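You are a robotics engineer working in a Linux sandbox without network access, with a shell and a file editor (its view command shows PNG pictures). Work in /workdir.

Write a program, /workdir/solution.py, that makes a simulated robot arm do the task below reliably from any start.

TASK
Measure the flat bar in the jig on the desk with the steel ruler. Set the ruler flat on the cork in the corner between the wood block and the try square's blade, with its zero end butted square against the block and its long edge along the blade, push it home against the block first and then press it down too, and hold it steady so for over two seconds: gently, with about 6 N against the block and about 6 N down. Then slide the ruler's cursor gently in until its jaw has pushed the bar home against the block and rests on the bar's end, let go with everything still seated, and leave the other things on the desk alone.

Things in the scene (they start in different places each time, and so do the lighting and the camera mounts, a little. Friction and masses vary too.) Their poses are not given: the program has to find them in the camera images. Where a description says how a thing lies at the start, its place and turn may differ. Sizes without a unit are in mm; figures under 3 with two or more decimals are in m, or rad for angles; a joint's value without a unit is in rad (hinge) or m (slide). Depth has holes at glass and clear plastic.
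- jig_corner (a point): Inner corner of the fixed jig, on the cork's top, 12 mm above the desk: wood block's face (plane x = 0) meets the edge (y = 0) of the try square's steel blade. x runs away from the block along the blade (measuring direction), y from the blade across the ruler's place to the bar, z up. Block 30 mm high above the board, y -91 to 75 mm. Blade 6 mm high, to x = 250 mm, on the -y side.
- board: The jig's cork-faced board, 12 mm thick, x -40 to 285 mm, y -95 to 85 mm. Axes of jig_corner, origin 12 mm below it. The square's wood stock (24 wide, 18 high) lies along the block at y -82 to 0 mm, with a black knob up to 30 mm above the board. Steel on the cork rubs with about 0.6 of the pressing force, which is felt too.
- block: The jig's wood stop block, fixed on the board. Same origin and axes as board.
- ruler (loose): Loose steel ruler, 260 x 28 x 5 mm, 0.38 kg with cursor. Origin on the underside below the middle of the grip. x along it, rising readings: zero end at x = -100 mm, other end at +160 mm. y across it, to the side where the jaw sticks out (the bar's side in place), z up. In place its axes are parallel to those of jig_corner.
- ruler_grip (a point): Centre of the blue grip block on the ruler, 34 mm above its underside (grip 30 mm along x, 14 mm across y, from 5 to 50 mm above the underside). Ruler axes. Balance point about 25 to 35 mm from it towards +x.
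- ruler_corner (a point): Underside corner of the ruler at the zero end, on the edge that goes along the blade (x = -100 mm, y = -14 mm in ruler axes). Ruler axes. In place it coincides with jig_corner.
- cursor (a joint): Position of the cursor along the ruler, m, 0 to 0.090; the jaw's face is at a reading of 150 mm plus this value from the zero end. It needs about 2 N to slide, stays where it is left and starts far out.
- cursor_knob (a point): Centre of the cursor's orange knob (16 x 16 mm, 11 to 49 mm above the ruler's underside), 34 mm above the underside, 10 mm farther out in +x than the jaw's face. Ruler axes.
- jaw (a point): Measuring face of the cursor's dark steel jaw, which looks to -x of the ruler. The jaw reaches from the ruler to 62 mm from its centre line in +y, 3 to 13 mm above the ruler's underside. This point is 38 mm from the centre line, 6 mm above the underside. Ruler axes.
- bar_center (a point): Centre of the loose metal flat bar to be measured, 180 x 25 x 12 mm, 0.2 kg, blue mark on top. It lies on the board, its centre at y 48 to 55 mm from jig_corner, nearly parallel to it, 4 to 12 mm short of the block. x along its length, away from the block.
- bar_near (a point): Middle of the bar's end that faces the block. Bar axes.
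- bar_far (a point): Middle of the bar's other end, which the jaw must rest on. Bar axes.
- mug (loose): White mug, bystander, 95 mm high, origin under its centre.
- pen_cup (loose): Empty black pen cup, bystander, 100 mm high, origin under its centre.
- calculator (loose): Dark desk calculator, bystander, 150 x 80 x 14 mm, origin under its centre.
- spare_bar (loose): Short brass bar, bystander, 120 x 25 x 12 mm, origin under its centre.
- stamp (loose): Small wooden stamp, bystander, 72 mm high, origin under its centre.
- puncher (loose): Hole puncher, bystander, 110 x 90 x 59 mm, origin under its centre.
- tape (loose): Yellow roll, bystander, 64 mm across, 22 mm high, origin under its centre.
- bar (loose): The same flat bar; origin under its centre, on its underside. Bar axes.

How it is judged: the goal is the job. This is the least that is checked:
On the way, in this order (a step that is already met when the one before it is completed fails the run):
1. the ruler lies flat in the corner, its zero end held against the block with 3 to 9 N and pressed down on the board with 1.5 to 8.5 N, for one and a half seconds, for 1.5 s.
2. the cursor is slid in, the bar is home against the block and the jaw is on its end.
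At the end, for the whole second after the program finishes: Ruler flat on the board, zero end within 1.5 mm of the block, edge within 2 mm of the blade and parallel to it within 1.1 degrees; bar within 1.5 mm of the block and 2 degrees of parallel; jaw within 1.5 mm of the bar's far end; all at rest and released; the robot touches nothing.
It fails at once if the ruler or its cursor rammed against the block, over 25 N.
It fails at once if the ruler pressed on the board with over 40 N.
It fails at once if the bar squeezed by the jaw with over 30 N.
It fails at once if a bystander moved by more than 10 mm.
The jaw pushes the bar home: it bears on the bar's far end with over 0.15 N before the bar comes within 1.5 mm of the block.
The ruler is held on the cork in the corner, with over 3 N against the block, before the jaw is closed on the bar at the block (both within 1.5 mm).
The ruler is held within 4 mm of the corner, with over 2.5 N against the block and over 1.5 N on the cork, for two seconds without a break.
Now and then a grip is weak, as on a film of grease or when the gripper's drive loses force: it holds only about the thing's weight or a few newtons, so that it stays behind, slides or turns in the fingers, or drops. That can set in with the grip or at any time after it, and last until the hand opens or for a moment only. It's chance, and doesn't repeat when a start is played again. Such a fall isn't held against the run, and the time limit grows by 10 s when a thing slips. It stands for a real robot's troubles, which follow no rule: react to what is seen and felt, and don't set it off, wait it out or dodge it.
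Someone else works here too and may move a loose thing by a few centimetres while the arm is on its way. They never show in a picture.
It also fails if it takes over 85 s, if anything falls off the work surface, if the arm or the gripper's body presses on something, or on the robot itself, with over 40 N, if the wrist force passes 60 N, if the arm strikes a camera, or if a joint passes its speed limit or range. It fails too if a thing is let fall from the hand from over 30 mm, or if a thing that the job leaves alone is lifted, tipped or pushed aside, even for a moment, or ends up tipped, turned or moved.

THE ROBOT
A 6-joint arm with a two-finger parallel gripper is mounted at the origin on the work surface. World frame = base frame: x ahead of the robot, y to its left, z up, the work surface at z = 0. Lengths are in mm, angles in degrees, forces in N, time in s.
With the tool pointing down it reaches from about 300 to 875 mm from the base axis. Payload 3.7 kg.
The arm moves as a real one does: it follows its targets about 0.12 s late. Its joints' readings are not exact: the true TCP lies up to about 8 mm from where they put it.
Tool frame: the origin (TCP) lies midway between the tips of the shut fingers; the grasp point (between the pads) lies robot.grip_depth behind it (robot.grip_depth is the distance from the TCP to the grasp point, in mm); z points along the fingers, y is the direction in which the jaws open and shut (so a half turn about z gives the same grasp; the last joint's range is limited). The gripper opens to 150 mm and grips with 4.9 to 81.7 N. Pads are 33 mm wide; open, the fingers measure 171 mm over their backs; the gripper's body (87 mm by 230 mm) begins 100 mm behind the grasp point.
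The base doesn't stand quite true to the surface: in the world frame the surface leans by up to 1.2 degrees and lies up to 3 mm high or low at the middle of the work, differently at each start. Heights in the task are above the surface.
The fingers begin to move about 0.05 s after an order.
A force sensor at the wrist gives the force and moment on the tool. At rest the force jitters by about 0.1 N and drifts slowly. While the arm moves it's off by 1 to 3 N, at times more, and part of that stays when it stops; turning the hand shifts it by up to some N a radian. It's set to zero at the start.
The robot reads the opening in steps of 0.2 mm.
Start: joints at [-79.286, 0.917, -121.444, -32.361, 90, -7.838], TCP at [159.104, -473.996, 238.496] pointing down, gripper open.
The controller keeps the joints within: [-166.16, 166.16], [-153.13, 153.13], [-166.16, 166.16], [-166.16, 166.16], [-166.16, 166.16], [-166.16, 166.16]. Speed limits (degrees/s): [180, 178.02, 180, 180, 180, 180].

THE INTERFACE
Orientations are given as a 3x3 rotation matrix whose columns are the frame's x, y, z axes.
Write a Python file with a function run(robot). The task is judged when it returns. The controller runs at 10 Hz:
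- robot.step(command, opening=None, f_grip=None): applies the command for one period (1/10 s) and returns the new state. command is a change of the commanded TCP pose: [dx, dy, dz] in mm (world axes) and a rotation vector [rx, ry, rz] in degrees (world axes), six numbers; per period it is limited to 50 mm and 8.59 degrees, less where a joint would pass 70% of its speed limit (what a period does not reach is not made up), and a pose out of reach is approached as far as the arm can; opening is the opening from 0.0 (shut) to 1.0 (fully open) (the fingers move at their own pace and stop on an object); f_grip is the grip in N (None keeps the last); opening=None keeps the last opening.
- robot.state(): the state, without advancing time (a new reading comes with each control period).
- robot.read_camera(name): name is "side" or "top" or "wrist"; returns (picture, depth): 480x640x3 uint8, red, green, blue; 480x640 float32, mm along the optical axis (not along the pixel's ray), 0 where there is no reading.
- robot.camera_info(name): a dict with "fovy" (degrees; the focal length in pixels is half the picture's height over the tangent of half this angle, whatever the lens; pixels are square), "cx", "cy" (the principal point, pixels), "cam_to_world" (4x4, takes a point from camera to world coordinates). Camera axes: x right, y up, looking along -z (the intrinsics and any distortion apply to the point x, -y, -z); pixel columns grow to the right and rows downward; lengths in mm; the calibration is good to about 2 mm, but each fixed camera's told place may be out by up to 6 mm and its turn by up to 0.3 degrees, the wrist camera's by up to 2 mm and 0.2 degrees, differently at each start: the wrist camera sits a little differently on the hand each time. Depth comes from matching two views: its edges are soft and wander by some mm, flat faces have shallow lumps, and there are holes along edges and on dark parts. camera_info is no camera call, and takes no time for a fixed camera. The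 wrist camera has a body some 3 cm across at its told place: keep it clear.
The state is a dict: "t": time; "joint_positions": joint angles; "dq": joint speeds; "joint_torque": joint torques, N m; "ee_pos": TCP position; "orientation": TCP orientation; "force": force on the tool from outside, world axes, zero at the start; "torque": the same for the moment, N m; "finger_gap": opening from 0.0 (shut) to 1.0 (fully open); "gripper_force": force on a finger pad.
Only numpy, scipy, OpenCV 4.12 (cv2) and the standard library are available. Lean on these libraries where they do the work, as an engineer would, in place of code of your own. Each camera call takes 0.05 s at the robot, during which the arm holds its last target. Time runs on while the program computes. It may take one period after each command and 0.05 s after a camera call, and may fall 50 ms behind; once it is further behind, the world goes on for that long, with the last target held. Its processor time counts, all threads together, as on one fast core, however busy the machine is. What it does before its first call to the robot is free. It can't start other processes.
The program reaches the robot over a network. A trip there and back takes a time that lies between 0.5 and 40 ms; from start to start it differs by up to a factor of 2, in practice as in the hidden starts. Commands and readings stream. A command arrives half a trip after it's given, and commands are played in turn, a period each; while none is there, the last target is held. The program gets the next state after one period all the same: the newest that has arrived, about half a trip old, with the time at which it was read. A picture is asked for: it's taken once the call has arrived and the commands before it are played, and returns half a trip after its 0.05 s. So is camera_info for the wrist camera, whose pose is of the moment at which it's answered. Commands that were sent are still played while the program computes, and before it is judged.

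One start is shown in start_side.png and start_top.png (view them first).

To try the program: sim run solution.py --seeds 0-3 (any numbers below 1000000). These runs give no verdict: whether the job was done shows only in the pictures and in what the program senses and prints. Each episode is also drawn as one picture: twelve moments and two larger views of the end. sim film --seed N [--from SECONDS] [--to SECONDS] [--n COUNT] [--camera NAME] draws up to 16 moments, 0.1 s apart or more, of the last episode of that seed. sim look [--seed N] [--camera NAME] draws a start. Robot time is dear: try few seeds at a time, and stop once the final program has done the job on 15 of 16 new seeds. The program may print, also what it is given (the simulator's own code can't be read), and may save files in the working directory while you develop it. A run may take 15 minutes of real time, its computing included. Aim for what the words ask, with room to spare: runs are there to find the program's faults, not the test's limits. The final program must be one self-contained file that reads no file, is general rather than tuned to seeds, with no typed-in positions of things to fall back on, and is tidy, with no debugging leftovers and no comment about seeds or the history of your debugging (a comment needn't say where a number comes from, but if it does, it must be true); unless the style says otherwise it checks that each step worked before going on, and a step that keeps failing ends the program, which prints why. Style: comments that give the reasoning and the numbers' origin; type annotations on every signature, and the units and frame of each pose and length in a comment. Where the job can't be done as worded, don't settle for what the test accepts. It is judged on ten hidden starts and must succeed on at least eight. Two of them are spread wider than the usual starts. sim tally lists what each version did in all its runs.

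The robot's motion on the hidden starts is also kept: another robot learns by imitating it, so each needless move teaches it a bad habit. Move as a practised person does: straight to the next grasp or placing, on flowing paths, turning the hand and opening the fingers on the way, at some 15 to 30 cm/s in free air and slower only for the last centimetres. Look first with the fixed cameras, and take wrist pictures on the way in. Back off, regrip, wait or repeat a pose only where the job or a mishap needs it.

View /workdir/start_side.png

View /workdir/start_top.png

```bash
cd /workdir; ls -la; sim --help; sim run --help; sim look --help; sim film --help; nproc; python3 -V
```

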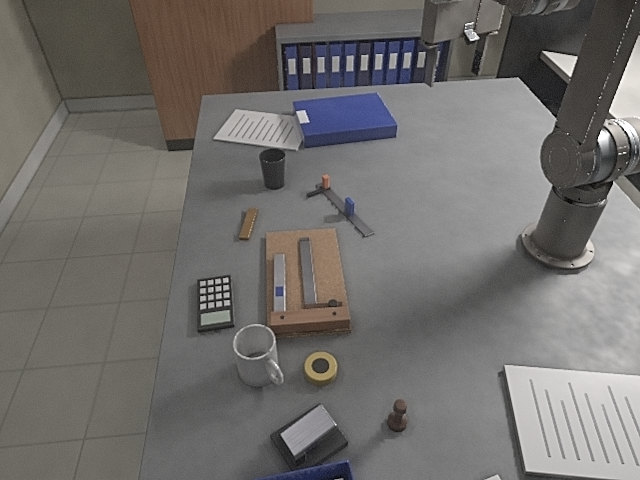

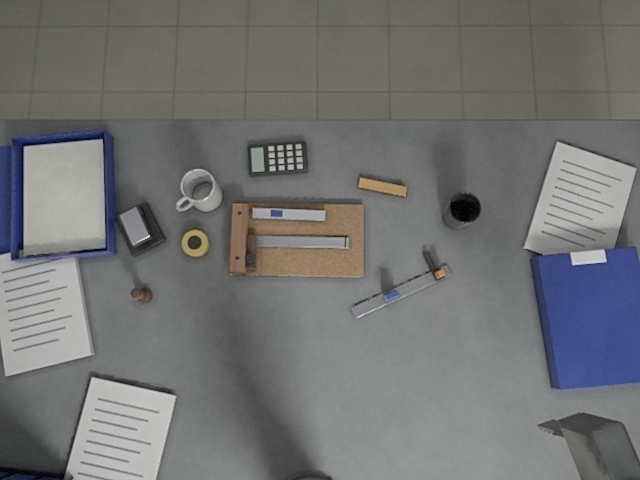

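```text
total 788
drwxr-xr-x  3 agent agent   4096 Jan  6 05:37 .
drwxr-xr-x 23 root  root    4096 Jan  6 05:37 ..
drwxr-xr-x  2 agent agent   4096 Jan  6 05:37 pics
-rw-r--r--  1 agent agent 424930 Jan  1  1970 start_side.png
-rw-r--r--  1 agent agent 365480 Jan  1  1970 start_top.png
usage: sim [-h] {run,look,film,tally} ...

positional arguments:
  {run,look,film,tally}

options:
  -h, --help            show this help message and exit
usage: sim run [-h] [--seeds SEEDS] [--film] program

positional arguments:
  program

options:
  -h, --help     show this help message and exit
  --seeds SEEDS
  --film
usage: sim look [-h] [--seed SEED] [--camera CAMERA]

options:
  -h, --help       show this help message and exit
  --seed SEED
  --camera CAMERA
usage: sim film [-h] [--seed SEED] [--from START] [--to STOP] [--n N]
                [--camera CAMERA]

options:
  -h, --help       show this help message and exit
  --seed SEED
  --from START
  --to STOP
  --n N
  --camera CAMERA
4
Python 3.13.15
```

```bash
cd /workdir; mkdir -p d; cat > cap.py <<'E'
import numpy as np, pickle, os, time
def run(robot):
    o={}
    for n in ("top","side","wrist"):
        o[n]=(robot.read_camera(n),robot.camera_info(n))
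    o['s']=robot.state()
    k=len([f for f in os.listdir('d') if f.startswith('c')])
    pickle.dump(o,open('d/c%d_%d.pkl'%(k,int(abs(o['top'][1]['cam_to_world'][0][3])*1000)),'wb'))
    np.set_printoptions(precision=3,suppress=True)
    print(robot.grip_depth,[a for a in dir(robot) if a[0]!='_'])
    print(o['s'])
    for n in ("top","side","wrist"): print(n,o[n][1])
E
time sim run cap.py --seeds 0-1; ls d pics
```

```text
seed 0: ran (1.56 s)
  peaks (forces smoothed over 0.04 s; joint_speed as a share of its limit): {'wrist_N': 0.02, 'joint_speed': 0.0}
  printed:
    11.5 ['MotionError', 'camera_info', 'grip_depth', 'read_camera', 'state', 'step']
    {'t': 0.25, 'joint_positions': array([ -79.285,    0.939, -121.494,  -32.331,   90.   ,   -7.838]), 'dq': array([-0.018,  0.008, -0.009, -0.042,  0.016,  0.004]), 'joint_torque': array([ -0.025, -17.056,  16.813,  -4.82 ,   0.041,  -0.044]), 'ee_pos': array([ 159.006, -473.45 ,  237.762]), 'orientation': array([[ 0.318, -0.948, -0.   ],
           [-0.948, -0.318,  0.002],
           [-0.002, -0.   , -1.   ]]), 'force': array([-0.132, -0.209,  0.02 ]), 'torque': array([-0.001,  0.005,  0.016]), 'gripper_force': 0.0, 'finger_gap': 1.0000933333333335}
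    top {'fovy': 49.98633815782513, 'cx': 315.16396978657883, 'cy': 249.99713820386773, 'cam_to_world': array([[  -0.007,    0.982,   -0.187,  385.526],
           [  -1.   ,   -0.009,   -0.008,  -35.698],
           [  -0.01 ,    0.187,    0.982, 1235.641],
           [   0.   ,    0.   ,    0.   ,    1.   ]])}
    side {'fovy': 52.87999583826275, 'cx': 316.8099641794916, 'cy': 239.82030804467465, 'cam_to_world': array([[ -0.999,  -0.015,   0.04 , 656.841],
           [  0.039,  -0.69 ,   0.723, 801.189],
           [  0.017,   0.724,   0.69 , 840.859],
           [  0.   ,   0.   ,   0.   ,   1.   ]])}
    wrist {'fovy': 66.51311238761411, 'cx': 318.34661935223863, 'cy': 240.68448023876343, 'cam_to_world': array([[  -0.948,    0.309,    0.077,  191.013],
           [  -0.318,   -0.92 ,   -0.227, -544.896],
           [   0.   ,   -0.24 ,    0.971,  444.634],
           [   0.   ,    0.   ,    0.   ,    1.   ]])}
seed 1: ran (1.61 s)
  peaks (forces smoothed over 0.04 s; joint_speed as a share of its limit): {'wrist_N': 0.02, 'joint_speed': 0.0}
  printed:
    11.5 ['MotionError', 'camera_info', 'grip_depth', 'read_camera', 'state', 'step']
    {'t': 0.2917, 'joint_positions': array([ -79.286,    0.94 , -121.494,  -32.331,   90.   ,   -7.838]), 'dq': array([-0.003, -0.007,  0.007,  0.024, -0.013,  0.02 ]), 'joint_torque': array([  0.289, -17.355,  16.764,  -4.803,  -0.116,  -0.026]), 'ee_pos': array([ 159.001, -473.455,  237.758]), 'orientation': array([[ 0.318, -0.948, -0.   ],
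           [-0.948, -0.318,  0.002],
           [-0.002, -0.   , -1.   ]]), 'force': array([-0.026, -0.161, -0.047]), 'torque': array([-0.003,  0.003, -0.002]), 'gripper_force': 0.0, 'finger_gap': 1.0000933333333335}
    top {'fovy': 49.98633815782513, 'cx': 315.16396978657883, 'cy': 249.99713820386773, 'cam_to_world': array([[  -0.02 ,    0.984,   -0.178,  387.523],
           [  -1.   ,   -0.02 ,    0.001,  -10.311],
           [  -0.002,    0.178,    0.984, 1258.376],
           [   0.   ,    0.   ,    0.   ,    1.   ]])}
    side {'fovy': 52.87999583826275, 'cx': 316.8099641794916, 'cy': 239.82030804467465, 'cam_to_world': array([[ -0.997,  -0.049,   0.053, 669.734],
           [  0.072,  -0.683,   0.727, 826.091],
           [  0.001,   0.729,   0.685, 842.523],
           [  0.   ,   0.   ,   0.   ,   1.   ]])}
    wrist {'fovy': 66.51311238761411, 'cx': 318.34661935223863, 'cy': 240.68448023876343, 'cam_to_world': array([[  -0.948,    0.309,    0.077,  191.008],
           [  -0.318,   -0.92 ,   -0.227, -544.9  ],
           [   0.   ,   -0.24 ,    0.971,  444.638],
           [   0.   ,    0.   ,    0.   ,    1.   ]])}
2 run
d:
c0_385525.pkl
c1_387523.pkl

pics:

real	0m3.285s
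user	0m0.033s
sys	0m0.004s
```

```bash
cd /workdir; sed -i '/print/d' cap.py; sim run cap.py --seeds 2-11 | grep -c ran; cat > v.py <<'E'
import pickle,glob,cv2,numpy as np
fs=sorted(glob.glob('d/c*.pkl'),key=lambda f:int(f[3:].split('_')[0]))
O=[pickle.load(open(f,'rb')) for f in fs]
im=[o['top'][0][0][60:420] for o in O]
cv2.imwrite('a.png',np.vstack([np.hstack(im[i:i+3]) for i in range(0,12,3)])[...,::-1])
def cloud(c):
    (rgb,d),i=c; f=240/np.tan(np.radians(i['fovy']/2)); v,u=np.mgrid[:480,:640]
    p=np.stack([(u-i['cx'])/f*d,-(v-i['cy'])/f*d,-d],-1); T=i['cam_to_world']
    return p@T[:3,:3].T+T[:3,3]
o=O[0];P=cloud(o['top']);h=cv2.applyColorMap(np.clip((P[...,2]+15)*3.5,0,255).astype('u1'),cv2.COLORMAP_TURBO);h[o['top'][0][1]==0]=0
r=lambda a:cv2.resize(a[170:340,200:500],None,fx=4,fy=4,interpolation=0)
cv2.imwrite('b.png',np.vstack([r(o['top'][0][0][...,::-1]),r(h)]))
cv2.imwrite('c.png',o['wrist'][0][0][...,::-1])
print(fs)
E
python3 v.py
```

View /workdir/a.png

View /workdir/b.png

View /workdir/c.png

```text
10
['d/c0_385525.pkl', 'd/c1_387523.pkl', 'd/c2_378933.pkl', 'd/c3_367101.pkl', 'd/c4_373535.pkl', 'd/c5_384048.pkl', 'd/c6_354208.pkl', 'd/c7_406733.pkl', 'd/c8_423158.pkl', 'd/c9_394901.pkl', 'd/c10_364746.pkl', 'd/c11_421679.pkl']
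```

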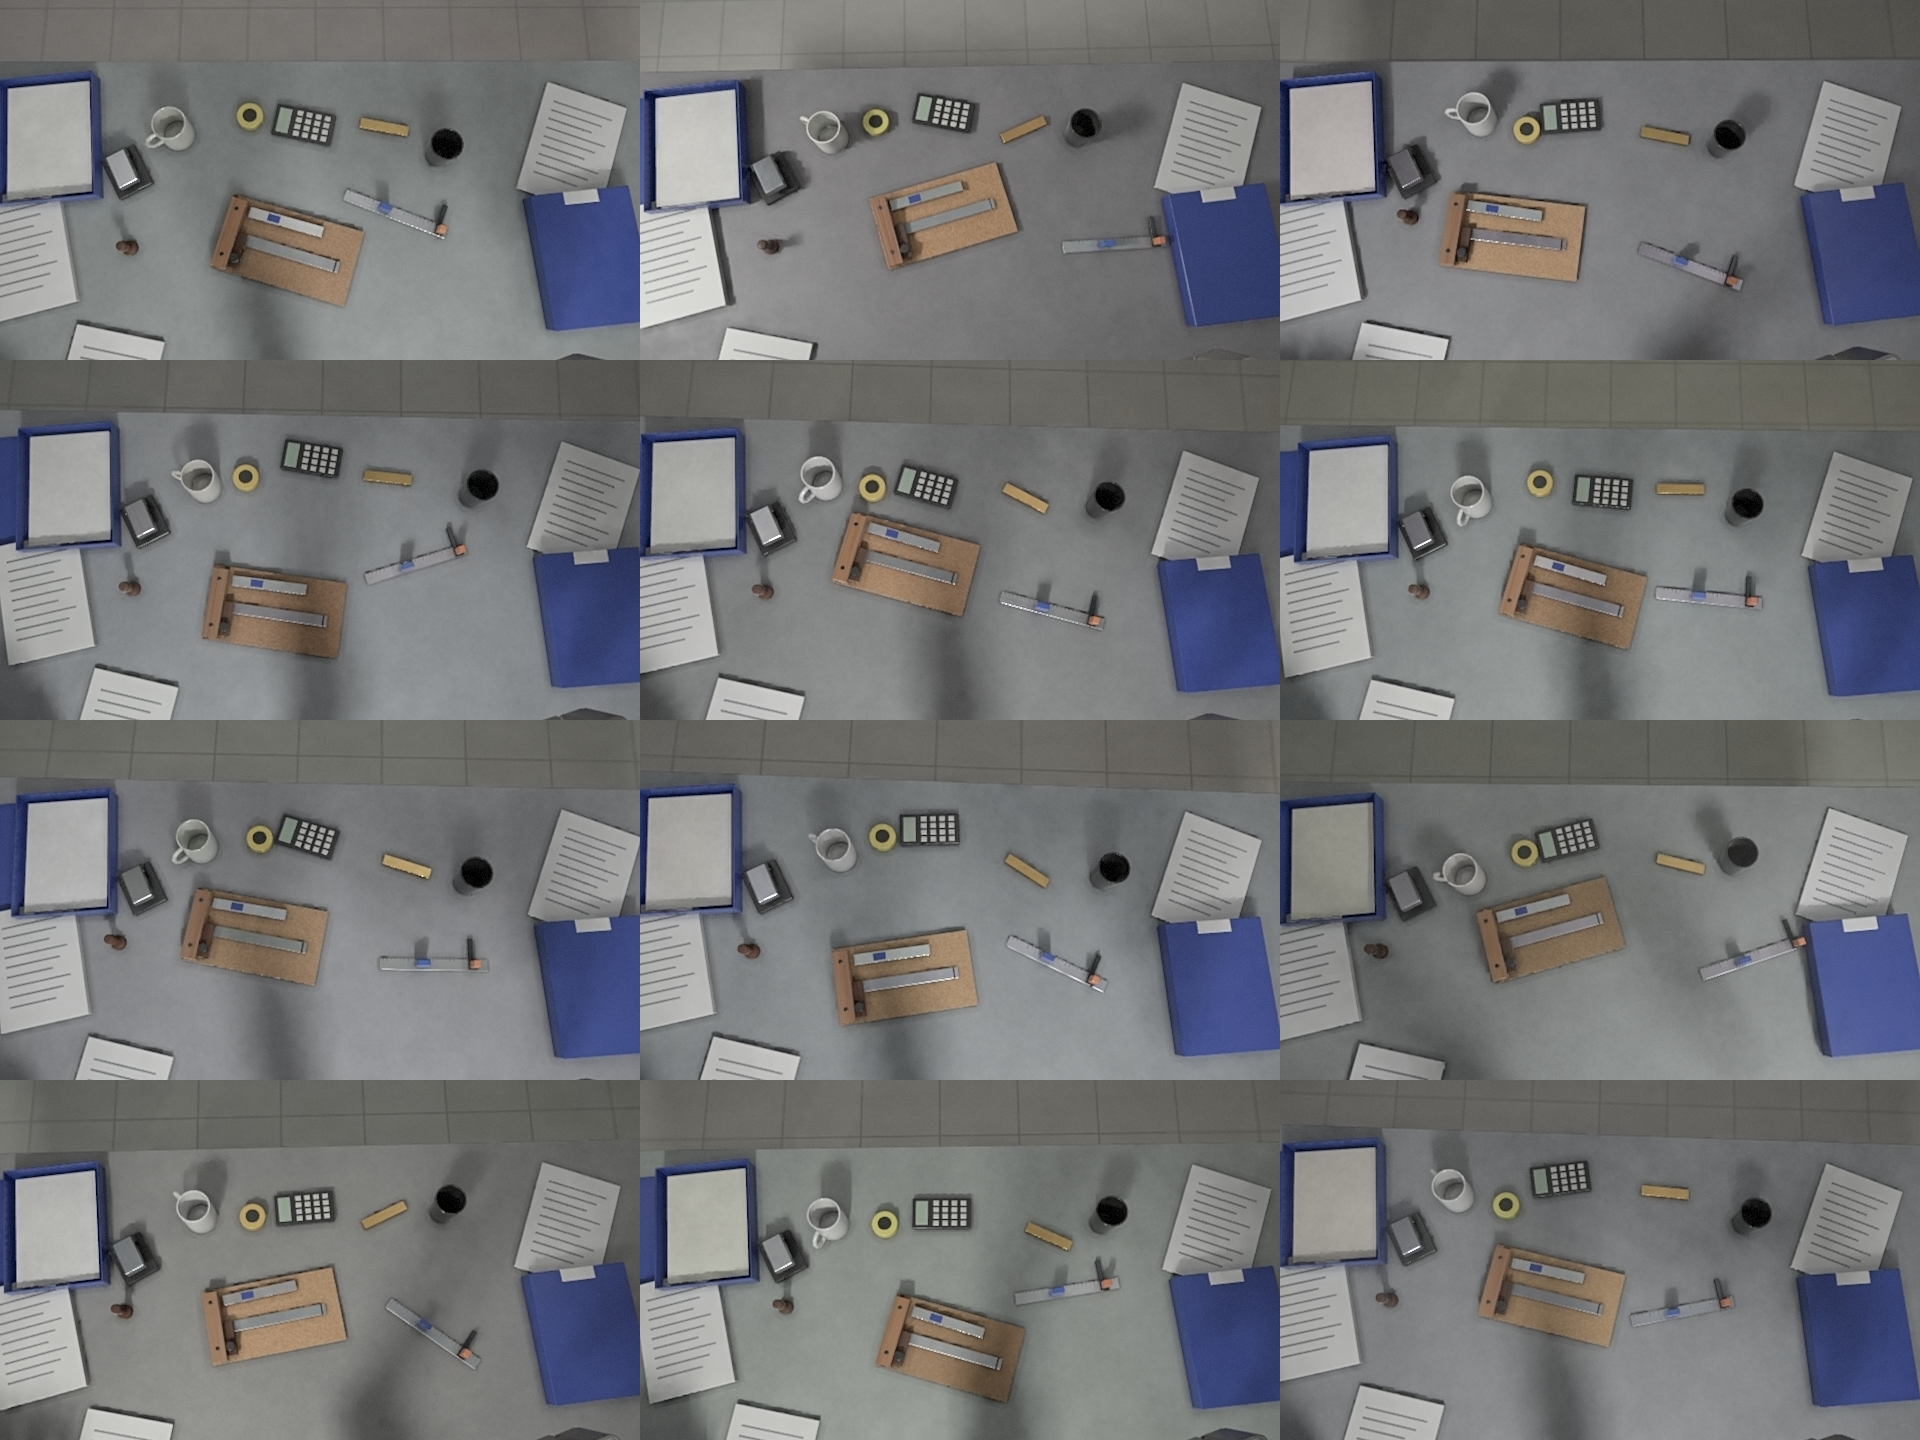

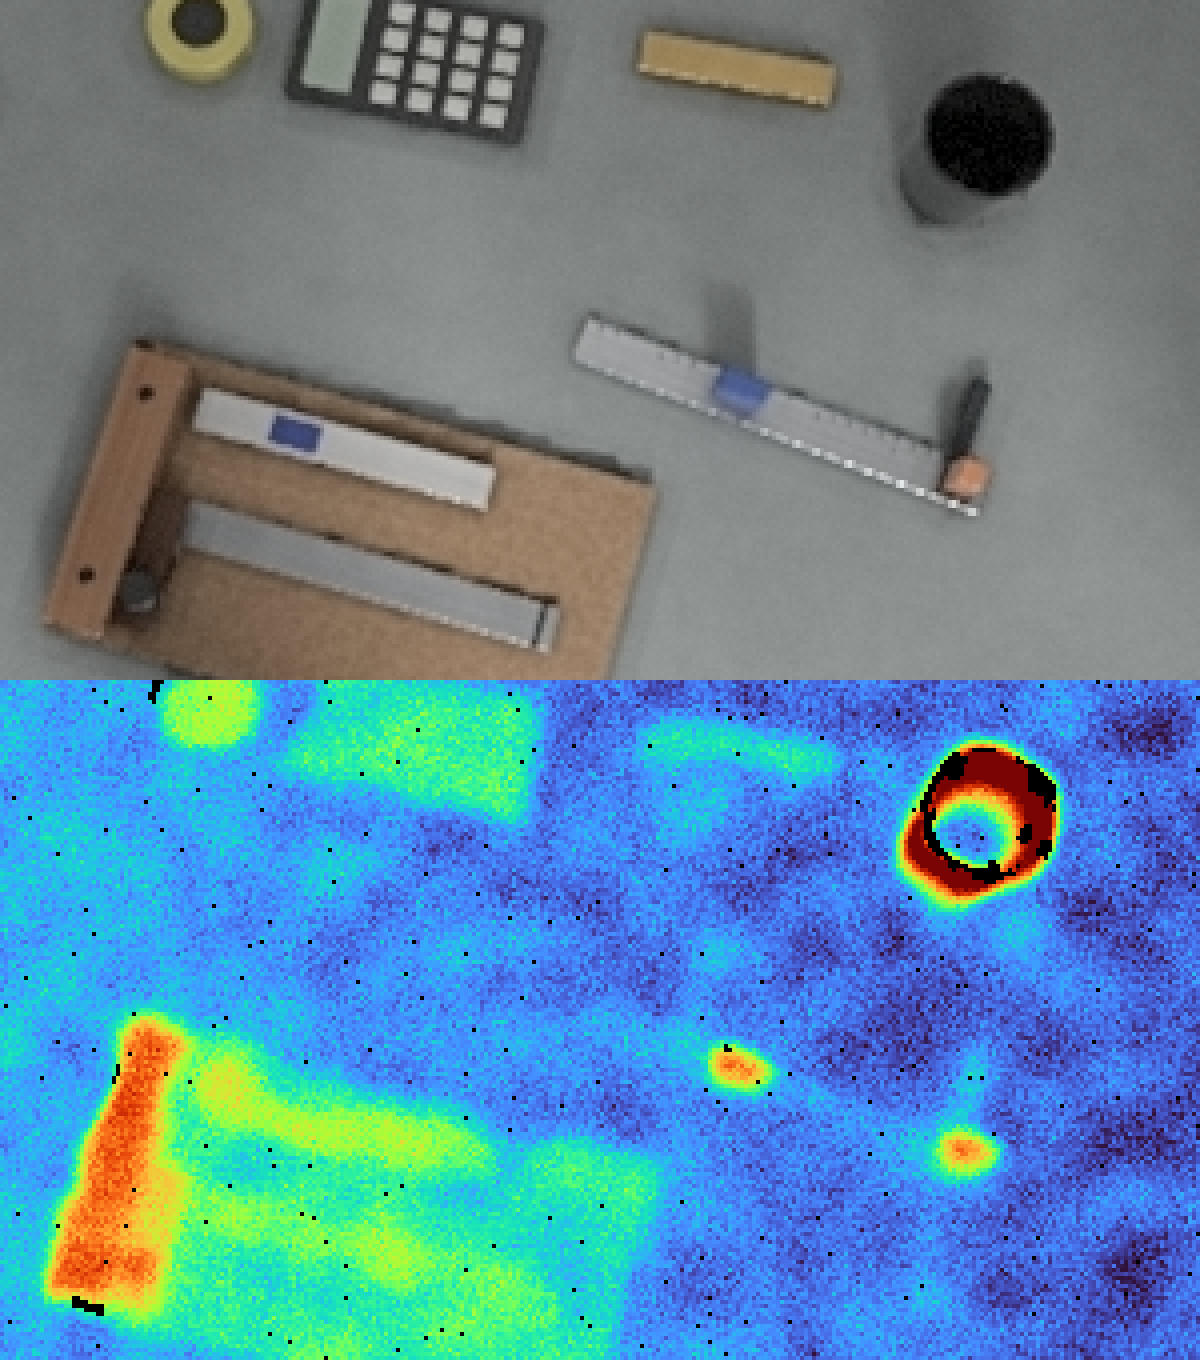

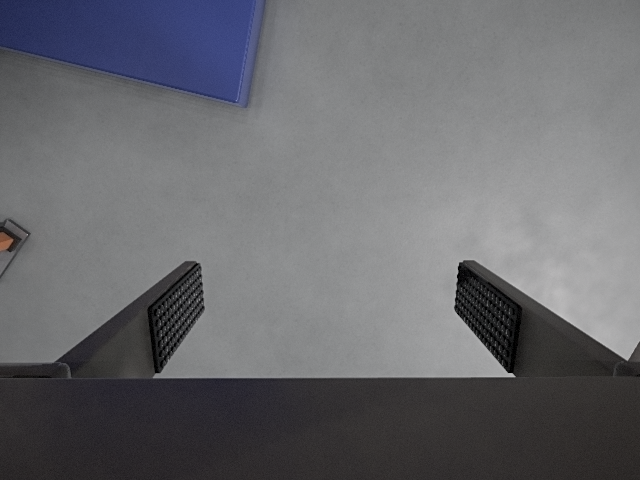

